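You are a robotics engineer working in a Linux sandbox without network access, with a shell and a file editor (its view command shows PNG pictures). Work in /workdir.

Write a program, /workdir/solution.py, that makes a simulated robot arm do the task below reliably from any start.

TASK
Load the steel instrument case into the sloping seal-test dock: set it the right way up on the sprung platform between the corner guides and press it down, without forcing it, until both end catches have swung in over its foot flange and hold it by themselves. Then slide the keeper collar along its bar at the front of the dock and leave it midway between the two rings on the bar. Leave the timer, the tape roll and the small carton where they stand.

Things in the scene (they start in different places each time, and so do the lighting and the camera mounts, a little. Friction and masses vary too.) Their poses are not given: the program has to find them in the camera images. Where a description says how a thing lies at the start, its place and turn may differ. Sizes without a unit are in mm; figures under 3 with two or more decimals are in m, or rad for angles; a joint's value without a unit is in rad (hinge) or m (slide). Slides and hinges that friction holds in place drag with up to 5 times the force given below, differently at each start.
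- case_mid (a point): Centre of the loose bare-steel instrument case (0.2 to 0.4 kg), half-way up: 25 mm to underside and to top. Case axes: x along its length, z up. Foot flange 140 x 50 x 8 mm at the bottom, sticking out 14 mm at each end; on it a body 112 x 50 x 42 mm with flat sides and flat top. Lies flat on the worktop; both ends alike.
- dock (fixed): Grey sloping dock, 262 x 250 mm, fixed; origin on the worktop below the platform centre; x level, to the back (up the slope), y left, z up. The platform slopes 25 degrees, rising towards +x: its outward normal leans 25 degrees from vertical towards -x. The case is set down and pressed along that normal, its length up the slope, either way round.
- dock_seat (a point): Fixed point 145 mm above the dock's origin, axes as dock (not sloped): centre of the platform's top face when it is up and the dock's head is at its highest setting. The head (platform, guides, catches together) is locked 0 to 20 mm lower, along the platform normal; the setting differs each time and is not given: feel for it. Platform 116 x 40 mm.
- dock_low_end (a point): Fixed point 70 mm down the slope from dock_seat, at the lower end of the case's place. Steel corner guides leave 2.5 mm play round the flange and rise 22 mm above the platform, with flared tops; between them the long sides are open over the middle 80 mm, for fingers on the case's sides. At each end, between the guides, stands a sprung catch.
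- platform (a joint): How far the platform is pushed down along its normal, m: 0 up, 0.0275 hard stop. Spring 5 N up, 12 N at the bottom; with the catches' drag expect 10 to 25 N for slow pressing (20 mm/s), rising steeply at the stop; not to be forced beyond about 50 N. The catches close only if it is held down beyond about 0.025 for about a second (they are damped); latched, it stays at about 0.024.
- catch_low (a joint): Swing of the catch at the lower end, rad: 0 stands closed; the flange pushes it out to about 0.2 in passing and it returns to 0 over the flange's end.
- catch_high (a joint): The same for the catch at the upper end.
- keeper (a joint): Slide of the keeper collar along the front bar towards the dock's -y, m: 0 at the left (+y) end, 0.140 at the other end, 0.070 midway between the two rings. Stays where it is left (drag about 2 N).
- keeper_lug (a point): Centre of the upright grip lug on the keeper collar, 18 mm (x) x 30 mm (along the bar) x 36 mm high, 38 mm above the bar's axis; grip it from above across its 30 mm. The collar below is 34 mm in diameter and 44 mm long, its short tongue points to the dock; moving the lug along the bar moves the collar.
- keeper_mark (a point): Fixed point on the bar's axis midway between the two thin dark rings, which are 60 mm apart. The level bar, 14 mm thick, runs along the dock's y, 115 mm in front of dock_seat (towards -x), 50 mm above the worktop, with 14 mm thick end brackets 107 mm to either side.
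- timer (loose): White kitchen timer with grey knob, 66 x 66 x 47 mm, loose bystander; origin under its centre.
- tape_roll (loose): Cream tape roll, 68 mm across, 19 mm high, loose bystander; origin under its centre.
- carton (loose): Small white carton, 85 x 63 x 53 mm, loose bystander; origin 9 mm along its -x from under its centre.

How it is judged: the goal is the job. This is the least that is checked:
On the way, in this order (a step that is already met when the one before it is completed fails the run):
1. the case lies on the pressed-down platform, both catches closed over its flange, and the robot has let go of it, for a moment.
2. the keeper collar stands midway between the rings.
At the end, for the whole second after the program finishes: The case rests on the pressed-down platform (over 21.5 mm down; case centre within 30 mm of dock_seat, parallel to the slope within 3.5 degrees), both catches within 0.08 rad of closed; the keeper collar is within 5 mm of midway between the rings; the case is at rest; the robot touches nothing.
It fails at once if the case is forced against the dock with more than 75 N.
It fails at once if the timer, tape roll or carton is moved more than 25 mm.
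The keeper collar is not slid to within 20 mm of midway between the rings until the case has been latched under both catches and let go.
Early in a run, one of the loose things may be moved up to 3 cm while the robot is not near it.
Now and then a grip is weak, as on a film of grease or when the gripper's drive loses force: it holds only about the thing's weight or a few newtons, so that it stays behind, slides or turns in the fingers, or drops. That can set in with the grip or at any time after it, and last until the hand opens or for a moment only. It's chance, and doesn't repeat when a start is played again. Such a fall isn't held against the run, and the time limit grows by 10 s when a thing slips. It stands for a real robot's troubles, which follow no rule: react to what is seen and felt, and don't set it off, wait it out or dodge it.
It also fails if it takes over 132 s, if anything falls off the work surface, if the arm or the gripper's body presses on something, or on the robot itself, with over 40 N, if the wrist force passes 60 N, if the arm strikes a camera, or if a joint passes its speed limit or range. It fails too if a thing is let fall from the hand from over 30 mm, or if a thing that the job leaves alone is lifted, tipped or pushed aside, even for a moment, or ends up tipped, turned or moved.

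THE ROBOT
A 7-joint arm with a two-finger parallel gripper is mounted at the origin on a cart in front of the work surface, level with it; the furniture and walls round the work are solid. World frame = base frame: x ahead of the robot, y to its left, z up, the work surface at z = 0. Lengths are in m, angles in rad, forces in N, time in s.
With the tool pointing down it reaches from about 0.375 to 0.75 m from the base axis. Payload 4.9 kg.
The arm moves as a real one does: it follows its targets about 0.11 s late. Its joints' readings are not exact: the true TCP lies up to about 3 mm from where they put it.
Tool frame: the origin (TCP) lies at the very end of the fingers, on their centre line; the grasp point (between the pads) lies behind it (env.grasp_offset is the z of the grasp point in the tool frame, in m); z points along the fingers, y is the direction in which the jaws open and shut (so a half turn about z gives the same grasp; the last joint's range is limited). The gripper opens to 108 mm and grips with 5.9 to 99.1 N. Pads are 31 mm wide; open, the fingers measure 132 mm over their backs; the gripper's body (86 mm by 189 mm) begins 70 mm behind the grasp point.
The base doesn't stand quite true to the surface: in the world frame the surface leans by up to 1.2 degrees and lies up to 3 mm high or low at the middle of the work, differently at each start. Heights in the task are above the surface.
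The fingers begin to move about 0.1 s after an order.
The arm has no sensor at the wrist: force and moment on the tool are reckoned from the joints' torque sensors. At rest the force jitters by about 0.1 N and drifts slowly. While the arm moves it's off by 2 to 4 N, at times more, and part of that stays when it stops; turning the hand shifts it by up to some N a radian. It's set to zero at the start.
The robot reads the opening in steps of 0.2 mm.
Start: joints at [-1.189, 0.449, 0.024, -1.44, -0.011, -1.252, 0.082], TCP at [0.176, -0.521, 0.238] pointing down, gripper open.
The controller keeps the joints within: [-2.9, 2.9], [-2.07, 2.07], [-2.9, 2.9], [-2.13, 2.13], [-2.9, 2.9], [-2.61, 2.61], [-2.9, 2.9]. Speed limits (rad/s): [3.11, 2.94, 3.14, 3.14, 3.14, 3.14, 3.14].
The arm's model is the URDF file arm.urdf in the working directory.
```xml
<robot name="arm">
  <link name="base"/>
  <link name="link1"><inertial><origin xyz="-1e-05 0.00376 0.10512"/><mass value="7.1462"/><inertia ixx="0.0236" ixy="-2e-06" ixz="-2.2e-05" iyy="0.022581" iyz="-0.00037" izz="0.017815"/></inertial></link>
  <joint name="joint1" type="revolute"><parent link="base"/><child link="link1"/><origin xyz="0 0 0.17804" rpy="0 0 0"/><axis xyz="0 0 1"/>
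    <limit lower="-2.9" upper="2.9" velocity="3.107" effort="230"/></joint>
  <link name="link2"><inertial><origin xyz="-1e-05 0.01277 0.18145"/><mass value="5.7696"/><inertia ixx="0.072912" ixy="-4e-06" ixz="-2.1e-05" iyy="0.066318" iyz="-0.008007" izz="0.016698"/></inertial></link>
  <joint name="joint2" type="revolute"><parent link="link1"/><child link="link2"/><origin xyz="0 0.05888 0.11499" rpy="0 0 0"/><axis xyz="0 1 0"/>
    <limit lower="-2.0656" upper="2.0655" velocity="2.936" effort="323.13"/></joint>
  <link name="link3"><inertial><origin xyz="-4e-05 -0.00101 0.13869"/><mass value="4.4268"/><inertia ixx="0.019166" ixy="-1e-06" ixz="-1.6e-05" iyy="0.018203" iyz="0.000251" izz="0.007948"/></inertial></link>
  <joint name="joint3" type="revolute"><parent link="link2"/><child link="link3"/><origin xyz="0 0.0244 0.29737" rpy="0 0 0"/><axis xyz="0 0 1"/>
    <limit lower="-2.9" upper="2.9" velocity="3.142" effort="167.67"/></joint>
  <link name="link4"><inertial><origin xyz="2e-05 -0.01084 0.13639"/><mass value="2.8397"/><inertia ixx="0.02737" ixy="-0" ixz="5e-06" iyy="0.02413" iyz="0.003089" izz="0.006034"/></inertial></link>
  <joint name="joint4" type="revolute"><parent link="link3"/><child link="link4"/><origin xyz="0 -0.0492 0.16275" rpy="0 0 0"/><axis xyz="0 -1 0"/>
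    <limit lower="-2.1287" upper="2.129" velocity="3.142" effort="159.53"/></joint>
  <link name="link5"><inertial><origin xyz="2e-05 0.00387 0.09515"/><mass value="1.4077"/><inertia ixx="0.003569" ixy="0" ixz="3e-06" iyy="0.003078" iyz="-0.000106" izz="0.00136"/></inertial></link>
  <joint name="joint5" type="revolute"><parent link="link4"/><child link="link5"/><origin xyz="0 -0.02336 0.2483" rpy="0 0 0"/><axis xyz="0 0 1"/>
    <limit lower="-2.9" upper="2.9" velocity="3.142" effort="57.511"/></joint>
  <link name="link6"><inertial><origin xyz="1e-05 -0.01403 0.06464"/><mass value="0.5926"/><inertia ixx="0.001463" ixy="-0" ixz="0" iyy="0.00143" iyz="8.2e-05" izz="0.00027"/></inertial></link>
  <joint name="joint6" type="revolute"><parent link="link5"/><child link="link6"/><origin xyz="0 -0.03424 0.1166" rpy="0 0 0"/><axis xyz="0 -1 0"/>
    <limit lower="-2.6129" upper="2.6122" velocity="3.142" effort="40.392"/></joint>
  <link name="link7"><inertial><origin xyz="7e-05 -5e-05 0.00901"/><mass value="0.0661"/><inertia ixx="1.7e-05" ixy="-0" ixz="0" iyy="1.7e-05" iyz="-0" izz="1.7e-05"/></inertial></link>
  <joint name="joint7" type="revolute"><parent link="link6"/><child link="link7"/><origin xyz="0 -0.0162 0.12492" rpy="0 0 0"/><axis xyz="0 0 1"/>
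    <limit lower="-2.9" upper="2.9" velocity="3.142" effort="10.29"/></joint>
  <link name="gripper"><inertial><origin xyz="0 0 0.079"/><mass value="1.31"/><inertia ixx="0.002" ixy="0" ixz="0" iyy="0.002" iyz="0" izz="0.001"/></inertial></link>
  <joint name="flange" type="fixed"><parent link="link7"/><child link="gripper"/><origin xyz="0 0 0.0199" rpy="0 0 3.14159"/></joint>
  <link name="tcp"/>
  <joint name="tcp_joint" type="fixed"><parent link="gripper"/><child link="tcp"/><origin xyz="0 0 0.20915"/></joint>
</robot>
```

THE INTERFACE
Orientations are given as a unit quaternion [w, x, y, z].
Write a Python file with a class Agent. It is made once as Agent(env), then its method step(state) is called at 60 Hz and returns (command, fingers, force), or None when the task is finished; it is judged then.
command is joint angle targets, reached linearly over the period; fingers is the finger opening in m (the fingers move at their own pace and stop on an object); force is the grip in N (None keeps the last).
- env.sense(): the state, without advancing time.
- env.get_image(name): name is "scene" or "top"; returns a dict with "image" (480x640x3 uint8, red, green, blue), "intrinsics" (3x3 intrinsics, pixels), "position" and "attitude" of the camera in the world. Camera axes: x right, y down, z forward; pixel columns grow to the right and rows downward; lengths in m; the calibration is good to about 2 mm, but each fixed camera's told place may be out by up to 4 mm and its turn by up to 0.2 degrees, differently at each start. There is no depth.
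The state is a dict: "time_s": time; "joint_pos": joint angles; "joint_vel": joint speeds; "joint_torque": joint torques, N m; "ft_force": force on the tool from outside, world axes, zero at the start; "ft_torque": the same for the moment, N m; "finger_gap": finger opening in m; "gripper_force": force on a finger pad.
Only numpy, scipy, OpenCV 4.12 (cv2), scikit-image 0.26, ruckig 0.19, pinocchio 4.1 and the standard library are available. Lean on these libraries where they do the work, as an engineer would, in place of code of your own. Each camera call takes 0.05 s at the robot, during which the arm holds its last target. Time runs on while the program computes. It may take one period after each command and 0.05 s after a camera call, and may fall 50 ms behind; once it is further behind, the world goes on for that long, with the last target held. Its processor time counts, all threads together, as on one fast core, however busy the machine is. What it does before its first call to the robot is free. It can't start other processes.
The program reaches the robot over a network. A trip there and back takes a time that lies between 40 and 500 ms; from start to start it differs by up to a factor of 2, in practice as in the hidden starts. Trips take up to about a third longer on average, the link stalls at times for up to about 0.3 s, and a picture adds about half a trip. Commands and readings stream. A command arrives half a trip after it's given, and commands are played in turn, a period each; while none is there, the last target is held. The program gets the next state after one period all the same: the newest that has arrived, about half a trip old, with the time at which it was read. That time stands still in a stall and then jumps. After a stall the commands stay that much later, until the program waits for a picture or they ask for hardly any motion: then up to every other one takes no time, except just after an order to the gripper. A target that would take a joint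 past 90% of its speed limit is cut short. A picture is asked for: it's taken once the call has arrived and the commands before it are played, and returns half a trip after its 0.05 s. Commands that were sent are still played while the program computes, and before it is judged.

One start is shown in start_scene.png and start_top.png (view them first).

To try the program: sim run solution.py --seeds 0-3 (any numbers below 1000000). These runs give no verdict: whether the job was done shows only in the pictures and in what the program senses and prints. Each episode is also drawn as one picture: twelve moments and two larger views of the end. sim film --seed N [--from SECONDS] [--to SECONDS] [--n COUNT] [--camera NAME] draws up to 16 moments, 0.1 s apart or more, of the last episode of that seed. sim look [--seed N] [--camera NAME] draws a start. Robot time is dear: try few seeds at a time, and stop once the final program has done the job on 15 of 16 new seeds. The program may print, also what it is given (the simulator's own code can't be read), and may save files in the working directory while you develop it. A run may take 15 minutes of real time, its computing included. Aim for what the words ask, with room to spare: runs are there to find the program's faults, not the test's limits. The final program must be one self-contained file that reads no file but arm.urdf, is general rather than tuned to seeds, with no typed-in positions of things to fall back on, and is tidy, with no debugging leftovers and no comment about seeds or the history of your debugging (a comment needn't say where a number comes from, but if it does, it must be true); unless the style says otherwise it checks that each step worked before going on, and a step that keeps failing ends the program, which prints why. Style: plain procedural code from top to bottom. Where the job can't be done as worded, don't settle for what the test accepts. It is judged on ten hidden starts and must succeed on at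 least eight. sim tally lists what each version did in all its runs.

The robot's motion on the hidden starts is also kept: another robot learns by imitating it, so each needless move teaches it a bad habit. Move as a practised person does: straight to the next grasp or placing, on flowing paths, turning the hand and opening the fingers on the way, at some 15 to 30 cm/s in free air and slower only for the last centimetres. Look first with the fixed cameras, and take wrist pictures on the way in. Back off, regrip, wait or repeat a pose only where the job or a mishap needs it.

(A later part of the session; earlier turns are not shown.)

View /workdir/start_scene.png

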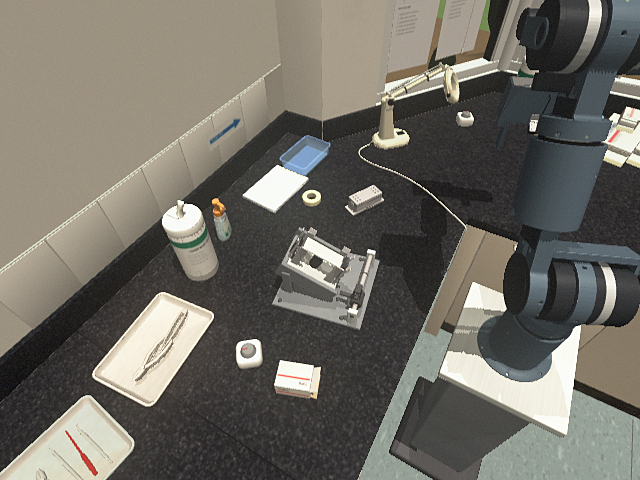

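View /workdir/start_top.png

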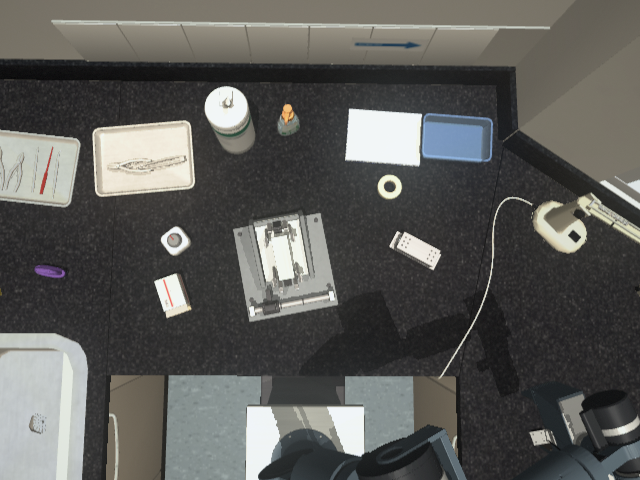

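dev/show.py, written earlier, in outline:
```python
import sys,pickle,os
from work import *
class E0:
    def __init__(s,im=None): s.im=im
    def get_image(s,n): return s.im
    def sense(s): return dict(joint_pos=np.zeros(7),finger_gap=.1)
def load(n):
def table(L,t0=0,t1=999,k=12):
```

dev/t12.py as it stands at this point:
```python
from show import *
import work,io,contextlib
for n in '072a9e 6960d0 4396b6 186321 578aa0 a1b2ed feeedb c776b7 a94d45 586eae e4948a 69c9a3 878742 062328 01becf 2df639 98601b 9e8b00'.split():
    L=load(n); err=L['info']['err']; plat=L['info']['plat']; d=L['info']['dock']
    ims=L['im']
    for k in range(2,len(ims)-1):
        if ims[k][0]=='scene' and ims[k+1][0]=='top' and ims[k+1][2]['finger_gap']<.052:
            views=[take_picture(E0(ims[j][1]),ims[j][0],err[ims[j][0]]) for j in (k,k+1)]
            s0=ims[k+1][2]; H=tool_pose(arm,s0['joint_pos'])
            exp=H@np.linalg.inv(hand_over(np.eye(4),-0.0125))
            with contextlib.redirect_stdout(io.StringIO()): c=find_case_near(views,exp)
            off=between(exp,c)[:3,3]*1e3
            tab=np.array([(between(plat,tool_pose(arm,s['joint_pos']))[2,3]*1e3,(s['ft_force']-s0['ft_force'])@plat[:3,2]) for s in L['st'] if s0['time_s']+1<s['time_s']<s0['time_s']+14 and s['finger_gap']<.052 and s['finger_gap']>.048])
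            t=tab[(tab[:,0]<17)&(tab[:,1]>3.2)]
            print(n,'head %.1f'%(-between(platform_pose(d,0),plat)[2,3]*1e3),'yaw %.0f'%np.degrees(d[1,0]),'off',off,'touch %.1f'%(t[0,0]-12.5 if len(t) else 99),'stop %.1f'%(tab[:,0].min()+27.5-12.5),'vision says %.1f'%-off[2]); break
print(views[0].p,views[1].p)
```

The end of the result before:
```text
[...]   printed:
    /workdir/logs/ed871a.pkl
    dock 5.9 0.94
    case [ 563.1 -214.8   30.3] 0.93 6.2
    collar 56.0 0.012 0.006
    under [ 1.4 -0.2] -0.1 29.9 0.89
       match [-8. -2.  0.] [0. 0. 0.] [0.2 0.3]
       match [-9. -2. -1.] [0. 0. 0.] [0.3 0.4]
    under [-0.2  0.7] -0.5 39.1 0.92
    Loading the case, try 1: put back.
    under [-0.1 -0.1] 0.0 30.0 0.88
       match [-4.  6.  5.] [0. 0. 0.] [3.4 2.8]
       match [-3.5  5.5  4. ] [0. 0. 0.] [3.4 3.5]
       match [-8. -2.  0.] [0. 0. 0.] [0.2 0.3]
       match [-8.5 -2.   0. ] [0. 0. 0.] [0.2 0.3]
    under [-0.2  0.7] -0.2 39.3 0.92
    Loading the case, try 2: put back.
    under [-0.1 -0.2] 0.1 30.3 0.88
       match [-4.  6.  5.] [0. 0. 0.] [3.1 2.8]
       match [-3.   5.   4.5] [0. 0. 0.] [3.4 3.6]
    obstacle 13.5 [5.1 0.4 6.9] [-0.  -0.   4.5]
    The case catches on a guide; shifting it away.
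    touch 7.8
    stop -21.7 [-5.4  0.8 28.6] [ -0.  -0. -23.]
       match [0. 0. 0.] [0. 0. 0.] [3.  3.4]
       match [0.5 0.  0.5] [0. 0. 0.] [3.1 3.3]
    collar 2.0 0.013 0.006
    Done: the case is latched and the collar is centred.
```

```bash
cd /workdir && cat > dev/t12.py <<'E'
from show import *
import work,io,contextlib
rows=[]
for n in '072a9e 6960d0 186321 578aa0 a1b2ed feeedb c776b7 a94d45 370bd4 e4948a 69c9a3 8b4343 975adc 53efee a304f3 69b695 ed871a'.split():
    L=load(n); err=L['info']['err']; plat=L['info']['plat']; d=L['info']['dock']
    ims=L['im']
    v0=[take_picture(E0(ims[j][1]),ims[j][0],err[ims[j][0]]) for j in (0,1)]
    P=rectangle(np.zeros(3),0.058,0.0204,trim=0.008); al=np.abs(P[:,0,0]); P=P[(al>.055)|(al<.036)]
    p,m=fit_edges(lambda p:[(v,apply(plat@pose(p[:3],p[3]*Z),P)) for v in v0],np.zeros(4),np.array([.01,.01,.01,.03]),(2,1.5))
    ks=[k for k in range(2,len(ims)-1) if ims[k][0]=='scene' and ims[k+1][0]=='top' and .048<ims[k+1][2]['finger_gap']<.052]
    k=ks[-1]
    views=[take_picture(E0(ims[j][1]),ims[j][0],err[ims[j][0]]) for j in (k,k+1)]
    s0=ims[k+1][2]; H=tool_pose(arm,s0['joint_pos'])
    exp=H@np.linalg.inv(hand_over(np.eye(4),-0.0125))
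    with contextlib.redirect_stdout(io.StringIO()): c=find_case_near(views,exp)
    off=between(exp,c)[:3,3]*1e3
    h=min(between(plat,tool_pose(arm,s['joint_pos']))[2,3]*1e3 for s in L['st'] if s0['time_s']+1<s['time_s']<s0['time_s']+14 and .048<s['finger_gap']<.052)
    true=h+27.5-12.5
    q,m2=fit_edges(lambda p:[(v,apply(c@pose(p[:3],p[3]*Z),rectangle(CASE_Z*Z,BODY_X,CASE_Y)[sel])) for v,sel in zip(views,[rectangle(CASE_Z*Z,BODY_X,CASE_Y)[:,0,0]<-.03,rectangle(CASE_Z*Z,BODY_X,CASE_Y)[:,0,0]>.03])],np.zeros(4),np.array([.003,.003,.003,.01]),(1.5,1.5))
    print(n,'head %4.1f'%(-between(platform_pose(d,0),plat)[2,3]*1e3),'yaw %3.0f'%np.degrees(d[1,0]),'lean',np.degrees(d[:2,2]),'off',off,'true %.1f'%true,'ERR %.1f'%(true+off[2]),'platfit',p[:3]*1e3,'%.1f'%np.degrees(p[3]),'%.2f'%m,'edgefit',q[:3]*1e3)
    rows.append((true+off[2],off[2],p[2]*1e3,q[2]*1e3,true))
rows=np.array(rows); np.set_printoptions(precision=2); print(np.corrcoef(rows.T),rows.mean(0),rows.std(0))
E
python3 dev/t12.py
```

```text
072a9e head  2.9 yaw  25 lean [-1.0  0.4] off [ 1.5 -1.5 -2.5] true 2.5 ERR -0.0 platfit [0.4 0.1 0.3] -0.3 0.84 edgefit [0.1 0.5 0.1]
6960d0 head  9.7 yaw  -4 lean [1.2 0.6] off [2.5 2.0 1.0] true -1.2 ERR -0.2 platfit [0.3 0.0 0.1] -0.6 0.87 edgefit [0.2 1.3 0.4]
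186321 head 10.8 yaw  -2 lean [0.5 0.3] off [ 0.0  1.5 -0.5] true 0.5 ERR -0.0 platfit [ 0.3 -0.0 -0.0] -0.4 0.76 edgefit [ 0.2  1.3 -1.1]
578aa0 head  5.8 yaw  -0 lean [1.1 0.3] off [ 7.0  2.0 -2.0] true 1.2 ERR -0.8 platfit [0.5 0.3 0.5] -0.0 0.77 edgefit [ 0.4  1.3 -0.6]
a1b2ed head 17.5 yaw -19 lean [-0.4 -0.8] off [ 3.0  2.0 -0.0] true -1.1 ERR -1.1 platfit [0.4 0.3 0.6] -0.4 0.61 edgefit [0.1 1.0 0.4]
feeedb head 12.5 yaw  10 lean [1.0 0.0] off [1.0 3.5 4.0] true -2.5 ERR 1.5 platfit [ 0.1 -0.6 -0.6] 0.3 0.91 edgefit [ 0.2  1.8 -0.3]
c776b7 head 16.9 yaw -21 lean [ 0.8 -0.8] off [6.0 4.5 4.0] true -4.2 ERR -0.2 platfit [ 0.6 -0.1  0.0] -0.1 0.79 edgefit [0.5 0.8 1.0]
a94d45 head  7.6 yaw  -8 lean [ 0.8 -0.1] off [ 2.0  3.0 -1.0] true 0.4 ERR -0.6 platfit [0.3 0.1 0.3] -0.5 0.80 edgefit [-0.2  1.1 -3.5]
370bd4 head 10.0 yaw -23 lean [-0.2  0.5] off [3.5 2.5 3.0] true -1.5 ERR 1.5 platfit [-0.2 -0.3 -0.4] 0.1 0.72 edgefit [ 0.5  1.4 -1.7]
e4948a head  4.0 yaw  19 lean [-0.3  0.5] off [6.5 4.0 1.5] true 0.5 ERR 2.0 platfit [0.3 0.1 0.5] -0.8 0.71 edgefit [-1.0 -0.3 -4.1]
69c9a3 head  2.4 yaw  24 lean [0.4 0.8] off [ 2.0  0.5 -0.5] true 1.4 ERR 0.9 platfit [ 0.2 -0.2 -0.1] 0.1 0.96 edgefit [ 0.5  0.1 -1.7]
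8b4343 head 17.3 yaw -16 lean [-0.1 -1.2] off [-1.0  1.5  4.0] true -4.1 ERR -0.1 platfit [ 0.2 -0.2 -0.1] -0.6 0.80 edgefit [0.8 0.6 0.6]
975adc head 17.3 yaw -16 lean [-0.1 -1.2] off [-1.5  1.5  2.0] true -0.3 ERR 1.7 platfit [ 0.2 -0.2 -0.1] -0.6 0.80 edgefit [0.8 0.8 0.2]
53efee head 10.6 yaw   8 lean [-0.8 -0.1] off [-1.0  2.5  1.5] true -0.7 ERR 0.8 platfit [ 0.2 -0.1 -0.2] 0.0 0.76 edgefit [ 0.0  1.0 -0.9]
a304f3 head 15.5 yaw  -3 lean [-0.3 -0.4] off [2.5 4.5 0.5] true -1.4 ERR -0.9 platfit [0.5 0.0 0.1] -0.1 0.76 edgefit [-1.9  0.3 -4.4]
69b695 head -0.0 yaw -12 lean [-0.3  0.4] off [1.5 3.5 3.5] true -0.1 ERR 3.4 platfit [ 0.0 -0.3  0.5] -0.2 0.82 edgefit [-0.0 -0.6 -0.4]
ed871a head  5.9 yaw -16 lean [1.1 0.2] off [-3.0  5.0  3.5] true 2.0 ERR 5.5 platfit [ 0.3 -0.2 -0.1] -0.2 0.80 edgefit [0.7 0.8 0.3]
[[ 1.00  0.54 -0.25  0.11  0.29]
 [ 0.54  1.00 -0.50  0.30 -0.65]
 [-0.25 -0.50  1.00 -0.13  0.34]
 [ 0.11  0.30 -0.13  1.00 -0.24]
 [ 0.29 -0.65  0.34 -0.24  1.00]] [ 0.79  1.29  0.07 -0.92 -0.51] [1.66 2.09 0.33 1.62 1.84]
```

```bash
cd /workdir && cat > dev/t14.py <<'E'
from show import *
for n in 'ed871a 2df639 6c4884 586eae 69b695 8b4343 370bd4'.split():
    L=load(n); S=L['st']; plat=L['info']['plat']
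    ks=[i for i in range(1,len(S)) if S[i-1]['gripper_force']>50 and S[i]['gripper_force']<=50 and between(plat,tool_pose(arm,S[i]['joint_pos']))[2,3]>.05]
    k=ks[-1] if n=='ed871a' else ks[0] if n!='6c4884' else ks[0]
    print(n,S[k]['time_s']); print('  ',' '.join('%.0f'%s['gripper_force'] for s in S[k-3:k+100]));print('  ',' '.join('%.1f'%(s['finger_gap']*1e3-50) for s in S[k-3:k+40]));print('  ',' '.join('%.1f'%s['ft_force'][2] for s in S[k-3:k+60]))
E
python3 dev/t14.py; python3 dev/show.py ed871a 36 48 15
```

```text
ed871a 35.9
   60 60 60 15 15 15 15 15 15 15 15 15 15 15 15 15 15 15 15 15 15 15 15 15 15 15 15 15 15 15 15 15 15 15 15 15 15 15 15 15 15 15 15 15 15 15 15 15 15 15 15 15 15 15 15 15 15 15 15 15 15 15 15 15 15 15 15 15 15 15 15 15 15 15 15 15 15 15 15 15 15 15 15 15 15 15 15 15 15 15 15 15 15 15 15 15 15 15 15 15 15 15 15
   -0.2 -0.2 -0.2 -0.0 -0.0 -0.0 -0.0 -0.0 -0.0 -0.0 -0.0 -0.0 -0.0 -0.0 -0.0 -0.0 -0.0 -0.0 -0.0 -0.0 -0.0 -0.0 -0.0 -0.0 -0.0 -0.0 -0.0 -0.0 -0.0 -0.0 -0.0 -0.0 -0.0 -0.0 -0.0 -0.0 -0.0 -0.0 -0.0 -0.0 -0.0 -0.0 -0.0
   -1.5 -1.5 -1.7 -1.3 -1.7 -1.8 -1.5 -1.6 -1.6 -1.5 -1.7 -1.6 -1.4 -1.5 -1.6 -1.2 -1.4 -1.5 -1.1 -1.0 -1.1 -0.8 -0.1 -0.3 -0.2 -1.8 -1.8 -1.8 -1.2 -1.5 -1.3 -1.0 -2.2 -1.6 -2.1 -2.0 -2.8 -1.3 -0.3 -1.6 -1.2 -1.3 -1.7 -1.8 -1.5 -1.2 -1.2 -1.3 -1.0 -0.3 -1.0 -0.8 -1.0 -1.2 -1.0 -1.3 -1.0 -1.2 -1.0 -1.2 -1.1 -1.2 -1.1
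2df639 11.2667
   60 60 60 15 15 15 15 15 15 15 15 15 15 15 15 15 15 15 15 15 15 15 15 15 15 15 15 15 15 15 15 15 15 15 15 15 15 15 15 15 15 90 90 90 90 90 90 90 90 90 90 90 90 90 90 90 90 90 90 90 90 90 90 90 90 90 90 90 90 90 90 90 90 90 90 90 90 90 90 90 90 90 90 90 90 90 90 90 90 90 90 90 90 90 90 90 90 90 90 90 90 90 90
   -0.2 -0.2 -0.2 -0.0 -0.0 -0.0 -0.0 -0.0 -0.0 -0.0 -0.0 -0.0 -0.0 -0.0 -0.0 -0.0 -0.0 -0.0 -0.0 -0.0 -0.0 -0.0 -0.0 -0.0 -0.0 -0.0 -0.0 -0.0 -0.0 -0.0 -0.0 -0.0 -0.0 -0.0 -0.0 -0.0 -0.0 -0.0 -0.0 -0.0 -0.0 -0.3 -0.3
   -2.3 -2.1 -2.3 -2.2 -2.2 -2.2 -2.2 -2.3 -2.3 -2.3 -2.3 -2.3 -2.4 -2.2 -1.9 -0.9 -1.2 1.1 1.5 -1.7 -1.0 -1.2 0.5 0.6 -0.6 -0.5 -0.7 -1.0 -2.1 -1.8 -1.7 -2.3 -1.2 -2.5 -2.5 -1.9 -2.2 -2.2 -2.4 -1.7 -2.2 -1.8 -2.0 -2.3 -2.0 -1.4 -1.5 -1.5 -1.5 -1.5 -1.5 -1.6 -1.4 -1.9 -2.5 -2.6 -1.7 -1.6 -1.2 -0.9 -0.7 -0.9 -1.6
6c4884 19.0167
   60 60 60 15 15 15 15 15 15 15 15 15 15 15 15 15 15 15 15 15 15 15 15 15 15 15 15 15 15 15 15 15 15 15 15 15 15 15 15 15 15 15 15 15 15 15 15 15 15 15 15 15 15 15 15 15 15 15 15 15 15 15 15 15 15 15 15 15 15 15 15 15 15 15 15 15 15 15 15 15 15 15 15 15 15 15 15 15 15 15 15 15 15 15 15 15 15 15 15 15 15 15 15
   -0.2 -0.2 -0.2 -0.0 -0.0 -0.0 -0.0 -0.0 -0.0 -0.0 -0.0 -0.0 -0.0 -0.0 -0.0 -0.0 -0.0 -0.0 -0.0 -0.0 -0.0 -0.0 -0.0 -0.0 -0.0 -0.0 -0.0 -0.0 -0.0 -0.0 -0.0 -0.0 -0.0 -0.0 -0.0 -0.0 -0.0 -0.0 -0.0 -0.0 -0.0 -0.0 -0.0
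   -1.2 -1.2 -1.3 -1.2 -1.3 -1.2 -1.2 -1.2 -1.3 -1.2 -1.3 -1.0 -1.1 -1.4 -1.4 -1.3 1.0 0.8 -3.9 0.1 -0.2 -0.8 0.6 0.6 0.6 0.6 0.6 0.6 0.6 -0.4 -0.5 -0.7 -1.1 -0.9 -0.6 -1.3 -2.7 -2.2 -1.6 -2.4 -2.4 -2.2 -2.2 -2.7 -2.8 -1.6 -1.9 -1.5 -1.8 -2.2 -2.2 -1.7 -1.9 -2.2 -2.1 -2.3 -2.3 -2.5 -2.0 -1.9 -2.0 -2.5 -2.2
586eae 8.975
   60 60 60 15 15 15 15 15 15 15 15 15 15 15 15 15 15 15 15 15 15 15 15 15 15 15 15 15 15 15 15 15 15 15 15 15 15 15 15 15 15 15 15 15 15 15 15 15 15 15 15 15 15 15 15 15 15 15 15 15 15 15 15 15 15 15 15 15 15 15 15 15 15 15 15 15 15 15 15 15 15 15 15 15 15 15 15 15 15 15 15 15 15 15 15 15 15 15 15 15 15 15 15
   -0.0 -0.0 -0.0 0.1 0.1 0.1 0.1 0.1 0.1 0.1 0.1 0.1 0.1 0.1 0.1 0.1 -0.0 -0.0 -0.0 -0.0 -0.0 -0.0 -0.0 -0.0 -0.0 -0.0 -0.0 -0.0 -0.0 -0.0 -0.0 -0.0 -0.0 -0.0 -0.0 -0.0 -0.0 -0.0 -0.0 -0.0 -0.0 -0.0 -0.0
   -1.1 -1.2 -1.1 -0.4 -1.1 -1.2 -0.9 -1.0 -0.8 -0.8 -0.8 -0.8 -0.9 -0.5 -0.8 -0.6 1.4 1.7 1.7 -1.4 0.9 0.3 0.4 0.6 0.8 0.5 0.2 0.8 0.1 -0.1 0.1 -0.2 -0.5 -0.6 -1.4 -1.2 -0.8 -1.2 -1.3 -1.2 -1.2 -0.5 -0.7 -0.5 -0.3 -0.5 0.4 0.4 1.2 1.0 0.9 0.7 0.8 0.4 -0.2 0.7 0.7 0.7 0.8 0.7 0.4 0.3 -0.1
69b695 11.0417
   60 60 60 15 15 15 15 15 15 15 15 15 15 15 15 15 15 15 15 15 15 15 15 15 15 15 15 15 15 15 15 15 15 15 15 15 15 15 15 15 15 15 15 15 15 15 15 15 15 15 15 15 15 15 15 15 15 15 15 15 15 15 15 15 15 15 15 15 15 15 15 15 15 15 15 15 15 15 15 15 15 15 15 15 15 15 15 15 15 15 15 15 15 15 15 15 15 15 15 15 15 15 15
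   -0.2 -0.2 -0.2 -0.0 -0.0 -0.0 -0.0 -0.0 -0.0 -0.0 -0.0 -0.0 -0.0 -0.0 -0.0 -0.0 -0.0 -0.0 -0.0 -0.0 -0.0 -0.0 -0.0 -0.0 -0.0 -0.0 -0.0 -0.0 -0.0 -0.0 -0.0 -0.0 -0.0 -0.0 -0.0 -0.0 -0.0 -0.0 -0.0 -0.0 -0.0 -0.0 -0.0
   -2.6 -2.6 -2.7 -2.6 -2.5 -2.3 -2.2 -2.1 -1.8 -0.3 -0.1 -3.8 -0.6 -1.7 -1.7 -1.3 -1.4 -1.1 -1.7 -1.4 -1.9 -1.7 -2.6 -2.7 -2.9 -2.9 -2.2 -3.2 -4.1 -3.6 -2.7 -3.3 -2.6 -2.2 -2.7 -3.0 -2.8 -3.4 -3.3 -2.5 -3.0 -2.8 -2.8 -2.4 -2.1 -2.5 -2.6 -3.0 -3.1 -3.3 -2.8 -2.9 -2.9 -2.9 -3.1 -2.9 -2.7 -2.8 -2.9 -3.1 -2.9 -2.7 -2.7
8b4343 11.2667
   60 60 60 15 15 15 15 15 15 15 15 15 15 15 15 15 15 15 15 15 15 15 15 15 15 15 15 15 15 15 15 15 15 15 15 15 15 15 15 15 15 15 15 15 15 15 15 15 15 15 15 15 15 15 15 15 15 15 15 15 15 15 15 15 15 15 15 15 15 15 15 15 15 15 15 15 15 15 15 15 15 15 15 15 15 15 15 15 15 15 15 15 15 15 15 15 15 15 15 15 15 15 15
   -0.2 -0.2 -0.2 -0.0 -0.0 -0.0 -0.0 -0.0 -0.0 -0.0 -0.0 -0.0 -0.0 -0.0 -0.0 -0.0 -0.0 -0.0 -0.0 -0.0 -0.0 -0.0 -0.0 -0.0 -0.0 -0.0 -0.0 -0.0 -0.0 -0.0 -0.0 -0.0 -0.0 -0.0 -0.0 -0.0 -0.0 -0.0 -0.0 -0.0 -0.0 -0.0 -0.0
   -2.3 -2.1 -2.3 -1.4 -2.3 -2.2 -2.1 -2.4 -2.3 -2.3 -2.3 -2.2 -2.4 -2.2 -2.0 -0.9 -1.2 -1.0 -0.5 -0.4 -1.5 -0.9 0.6 0.5 -0.5 -0.6 -0.7 -1.0 -2.1 -1.8 -1.7 -2.3 -1.3 -2.6 -2.6 -2.0 -2.3 -2.2 -2.4 -1.7 -2.2 -1.9 -1.9 -2.4 -2.1 -1.6 -1.7 -1.6 -1.6 -1.6 -1.6 -1.4 -1.2 -1.8 -1.8 -2.0 -1.7 -1.6 -1.4 -1.2 -1.0 -1.0 -1.6
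370bd4 9.2333
   60 60 60 15 15 15 15 15 15 15 15 15 15 15 15 15 15 15 15 15 15 15 15 15 15 15 15 15 15 15 15 15 15 15 15 15 15 15 15 15 15 15 15 15 15 15 15 15 15 15 15 15 15 15 15 15 15 15 15 15 15 15 15 15 15 15 15 15 15 15 15 15 15 15 15 15 15 15 15 15 15 15 15 15 15 15 15 15 15 15 15 15 15 15 15 15 15 15 15 15 15 15 15
   -0.0 -0.0 -0.0 0.1 0.1 0.1 0.1 0.1 0.1 0.1 0.1 0.1 0.1 0.1 0.1 0.1 0.1 0.1 0.1 0.1 0.1 0.1 0.1 0.1 0.1 0.1 0.1 0.1 0.1 0.1 0.1 0.1 0.1 0.1 0.1 0.1 0.1 0.1 0.1 0.1 0.1 0.1 0.1
   -0.7 -0.7 -0.7 -0.1 -1.1 -0.7 -0.8 -0.7 -0.6 -0.5 -0.3 -0.3 -0.3 0.2 -0.2 0.5 0.3 -0.2 -0.0 -0.2 0.4 0.0 0.5 0.3 0.3 0.4 1.3 0.2 -0.1 0.9 0.2 1.0 1.1 0.3 -0.2 -0.2 -0.4 -1.7 -0.6 0.4 -0.2 -0.2 0.2 -0.1 -0.4 -0.4 -0.5 -0.5 -0.5 -0.7 0.4 -0.2 -0.3 -0.3 0.3 0.0 0.6 0.7 1.0 1.0 1.0 0.9 0.6
1575 36.05 [ 3.0 -6.0 33.0] [10.2 -0.2 66.3] F [-0.6 -0.1 -1.3] M [ 1.7 11.1 -0.8] gap 50.0 15
1590 36.33 [ 3.0 -6.0 33.0] [ 6.6 -2.3 54.8] F [-0.0  0.6 -1.9] M [ 0.4 10.4 -2.3] gap 50.0 15
1605 36.60 [ 3.0 -6.0 31.2] [ 2.3 -6.5 33.8] F [-0.4  1.2 -1.6] M [ 0.8 12.5 -3.3] gap 50.0 15
1620 36.84 [ 3.0 -6.0 27.4] [ 2.8 -6.1 32.6] F [-0.9  0.6 -0.9] M [ 1.8 11.9 -1.5] gap 50.0 15
1635 37.04 [ 3.0 -6.0 23.7] [ 3.2 -5.8 32.6] F [-0.8 -0.8 -0.6] M [ 1.1 11.3 -0.8] gap 50.0 15
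1650 37.35 [ 3.0 -6.0 21.0] [ 3.0 -5.9 28.9] F [-1.8  0.9 -1.5] M [ 0.5 10.0 -1.0] gap 50.0 15
1665 37.55 [ 3.0 -6.0 17.4] [ 3.1 -5.9 26.1] F [-1.0 -0.1 -1.0] M [ 2.3 11.3 -0.4] gap 50.0 15
1680 37.83 [ 3.0 -6.0 13.9] [ 3.7 -5.7 22.9] F [3.6 0.2 4.7] M [1.3 4.2 0.3] gap 50.0 15
1695 38.10 [ 4.0 -5.9 19.4] [ 4.4 -5.6 19.4] F [8.8 0.3 4.5] M [-0.5 -5.9 -0.3] gap 50.0 15
1710 38.35 [ 6.0 -5.8 30.9] [ 5.0 -5.6 16.5] F [ 8.0  0.4 10.9] M [-4.7 -7.7 -0.5] gap 50.0 15
1725 38.58 [ 6.0 -5.8 31.0] [ 5.2 -5.6 15.0] F [ 6.2  2.7 10.1] M [ 2.6 -3.2 -1.2] gap 50.0 15
1740 38.86 [ 6.0 -5.8 31.0] [ 3.9 -7.0 26.1] F [-0.0  0.6 -4.5] M [-2.7  7.4 -3.1] gap 50.0 15
1755 39.08 [ 6.0 -5.8 28.5] [ 5.8 -6.1 30.9] F [-0.8  0.4 -4.6] M [-2.3  5.9 -1.5] gap 50.0 15
1770 39.33 [ 6.0 -5.8 24.8] [ 5.9 -6.0 31.0] F [-0.7  0.3 -4.4] M [-1.8  6.3 -1.2] gap 50.0 15
1785 39.58 [ 6.0 -5.8 21.1] [ 5.8 -5.4 29.8] F [-1.5  0.3 -3.7] M [-0.9  6.7 -0.3] gap 50.0 15
1800 39.86 [ 6.0 -5.8 17.5] [ 6.0 -5.5 25.9] F [-0.6  1.4 -2.2] M [-0.7  9.8 -3.0] gap 50.0 15
1815 40.10 [ 6.0 -5.8 13.8] [ 6.3 -5.6 22.2] F [-1.0  0.1 -2.1] M [ 1.0  9.9 -0.8] gap 50.0 15
1830 40.28 [ 6.0 -5.8 10.5] [ 6.2 -5.6 19.6] F [-0.3 -0.1 -1.3] M [ 2.1 11.8 -1.0] gap 50.0 15
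1845 40.52 [ 6.0 -5.8  7.2] [ 6.3 -5.6 16.4] F [-1.7  0.9  4.0] M [-0.6  9.6 -2.3] gap 50.0 15
1860 40.83 [ 6.0 -5.8  4.1] [ 5.9 -5.6 11.8] F [-1.4  0.9  6.2] M [ 1.1 12.5 -2.4] gap 50.0 15
1875 41.03 [ 6.0 -5.8  0.9] [ 6.1 -5.6  9.5] F [-1.0  0.8  6.9] M [ 0.9 12.5 -2.7] gap 50.0 15
1890 41.37 [ 6.0 -5.8 -2.9] [ 5.9 -5.7  5.2] F [-2.0  1.2  6.6] M [-0.1  9.9 -1.7] gap 50.0 15
1905 41.59 [ 6.0 -5.8 -6.6] [ 5.9 -5.7  2.1] F [-1.1  0.6  8.3] M [ 1.3  9.3 -1.0] gap 50.0 15
1920 41.77 [ 6.0 -5.8 -9.1] [ 5.9 -5.7 -0.1] F [-2.2  0.6  6.6] M [1.7 7.5 0.7] gap 50.0 15
1935 42.10 [ 6.0 -5.8 -9.8] [ 5.9 -5.7 -5.3] F [-1.5  1.2  9.6] M [ 3.2 11.3 -0.8] gap 50.0 15
1950 42.28 [ 6.0 -5.8 -9.9] [ 5.9 -5.7 -7.6] F [-1.0  1.9  8.8] M [ 1.1  9.6 -2.1] gap 50.0 15
1965 42.54 [  6.0  -5.8 -10.5] [ 5.9 -5.7 -9.5] F [-0.0  1.4  9.0] M [ 1.2 11.1 -2.6] gap 50.0 15
1980 42.84 [  6.0  -5.8 -11.1] [ 5.9 -5.7 -9.9] F [-0.7  1.0  8.7] M [ 0.9 10.8 -2.0] gap 49.8 30
1995 43.09 [  6.0  -5.8 -11.4] [  5.9  -5.7 -10.3] F [-1.1  0.8  8.7] M [ 1.2  9.8 -0.9] gap 49.8 30
2010 43.33 [  6.0  -5.8 -12.0] [  5.9  -5.7 -11.0] F [-1.5  0.8  9.2] M [ 1.6  9.9 -0.5] gap 49.8 30
2025 43.58 [  6.0  -5.8 -12.4] [  5.9  -5.7 -11.2] F [-1.6  1.4  9.0] M [ 0.6  9.7 -1.6] gap 49.8 30
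2040 43.87 [  6.0  -5.8 -12.9] [  5.9  -5.7 -12.0] F [-1.4  1.6  8.0] M [-0.5  8.2 -1.6] gap 49.8 30
2055 44.10 [  6.0  -5.8 -13.5] [  5.9  -5.7 -12.3] F [-1.6  1.8  8.4] M [-0.7  8.3 -1.9] gap 49.8 30
2070 44.36 [  6.0  -5.8 -13.7] [  6.0  -5.7 -12.6] F [-3.2  1.1 16.3] M [-2.7 13.9 -2.4] gap 49.8 30
2085 44.61 [  6.0  -5.8 -13.9] [  6.0  -5.7 -12.7] F [-4.4  1.4 20.8] M [-3.1 16.7 -2.5] gap 49.8 30
2100 44.87 [  6.0  -5.8 -14.0] [  6.0  -5.7 -12.7] F [-5.2  1.3 24.0] M [-3.7 18.8 -2.5] gap 49.8 30
2115 45.11 [  6.0  -5.8 -14.0] [  6.1  -5.7 -12.7] F [-5.8  0.6 26.6] M [-4.8 19.7 -2.3] gap 49.8 30
2130 45.33 [  6.0  -5.8 -14.0] [  6.1  -5.7 -12.7] F [-5.8  0.6 27.0] M [-4.6 20.1 -2.0] gap 49.8 30
2145 45.52 [  6.0  -5.8 -14.0] [  6.1  -5.7 -12.7] F [-5.9  0.7 27.0] M [-4.6 19.7 -1.9] gap 49.8 30
2160 45.86 [  6.0  -5.8 -12.4] [  5.9  -5.9 -14.5] F [1.7 1.2 0.9] M [-0.1  8.7 -4.0] gap 65.8 0
2175 46.04 [ 6.0 -5.8 17.5] [  5.9  -5.9 -14.5] F [1.6 1.3 0.9] M [-0.1  8.6 -3.8] gap 66.0 0
2190 46.37 [ 6.0 -5.8 73.3] [  5.6  -6.7 -13.7] F [ 1.4  0.2 -0.4] M [ 0.3  7.2 -1.9] gap 66.0 0
2205 46.57 [  6.0  -5.8 103.4] [ 5.3 -6.8  6.1] F [ 0.7  1.1 -3.9] M [-4.1  1.7 -2.7] gap 66.0 0
2220 46.85 [  6.0  -5.8 105.0] [ 6.3 -5.9 68.6] F [-0.5  0.6  0.2] M [-2.0  3.9 -1.2] gap 66.0 0
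```

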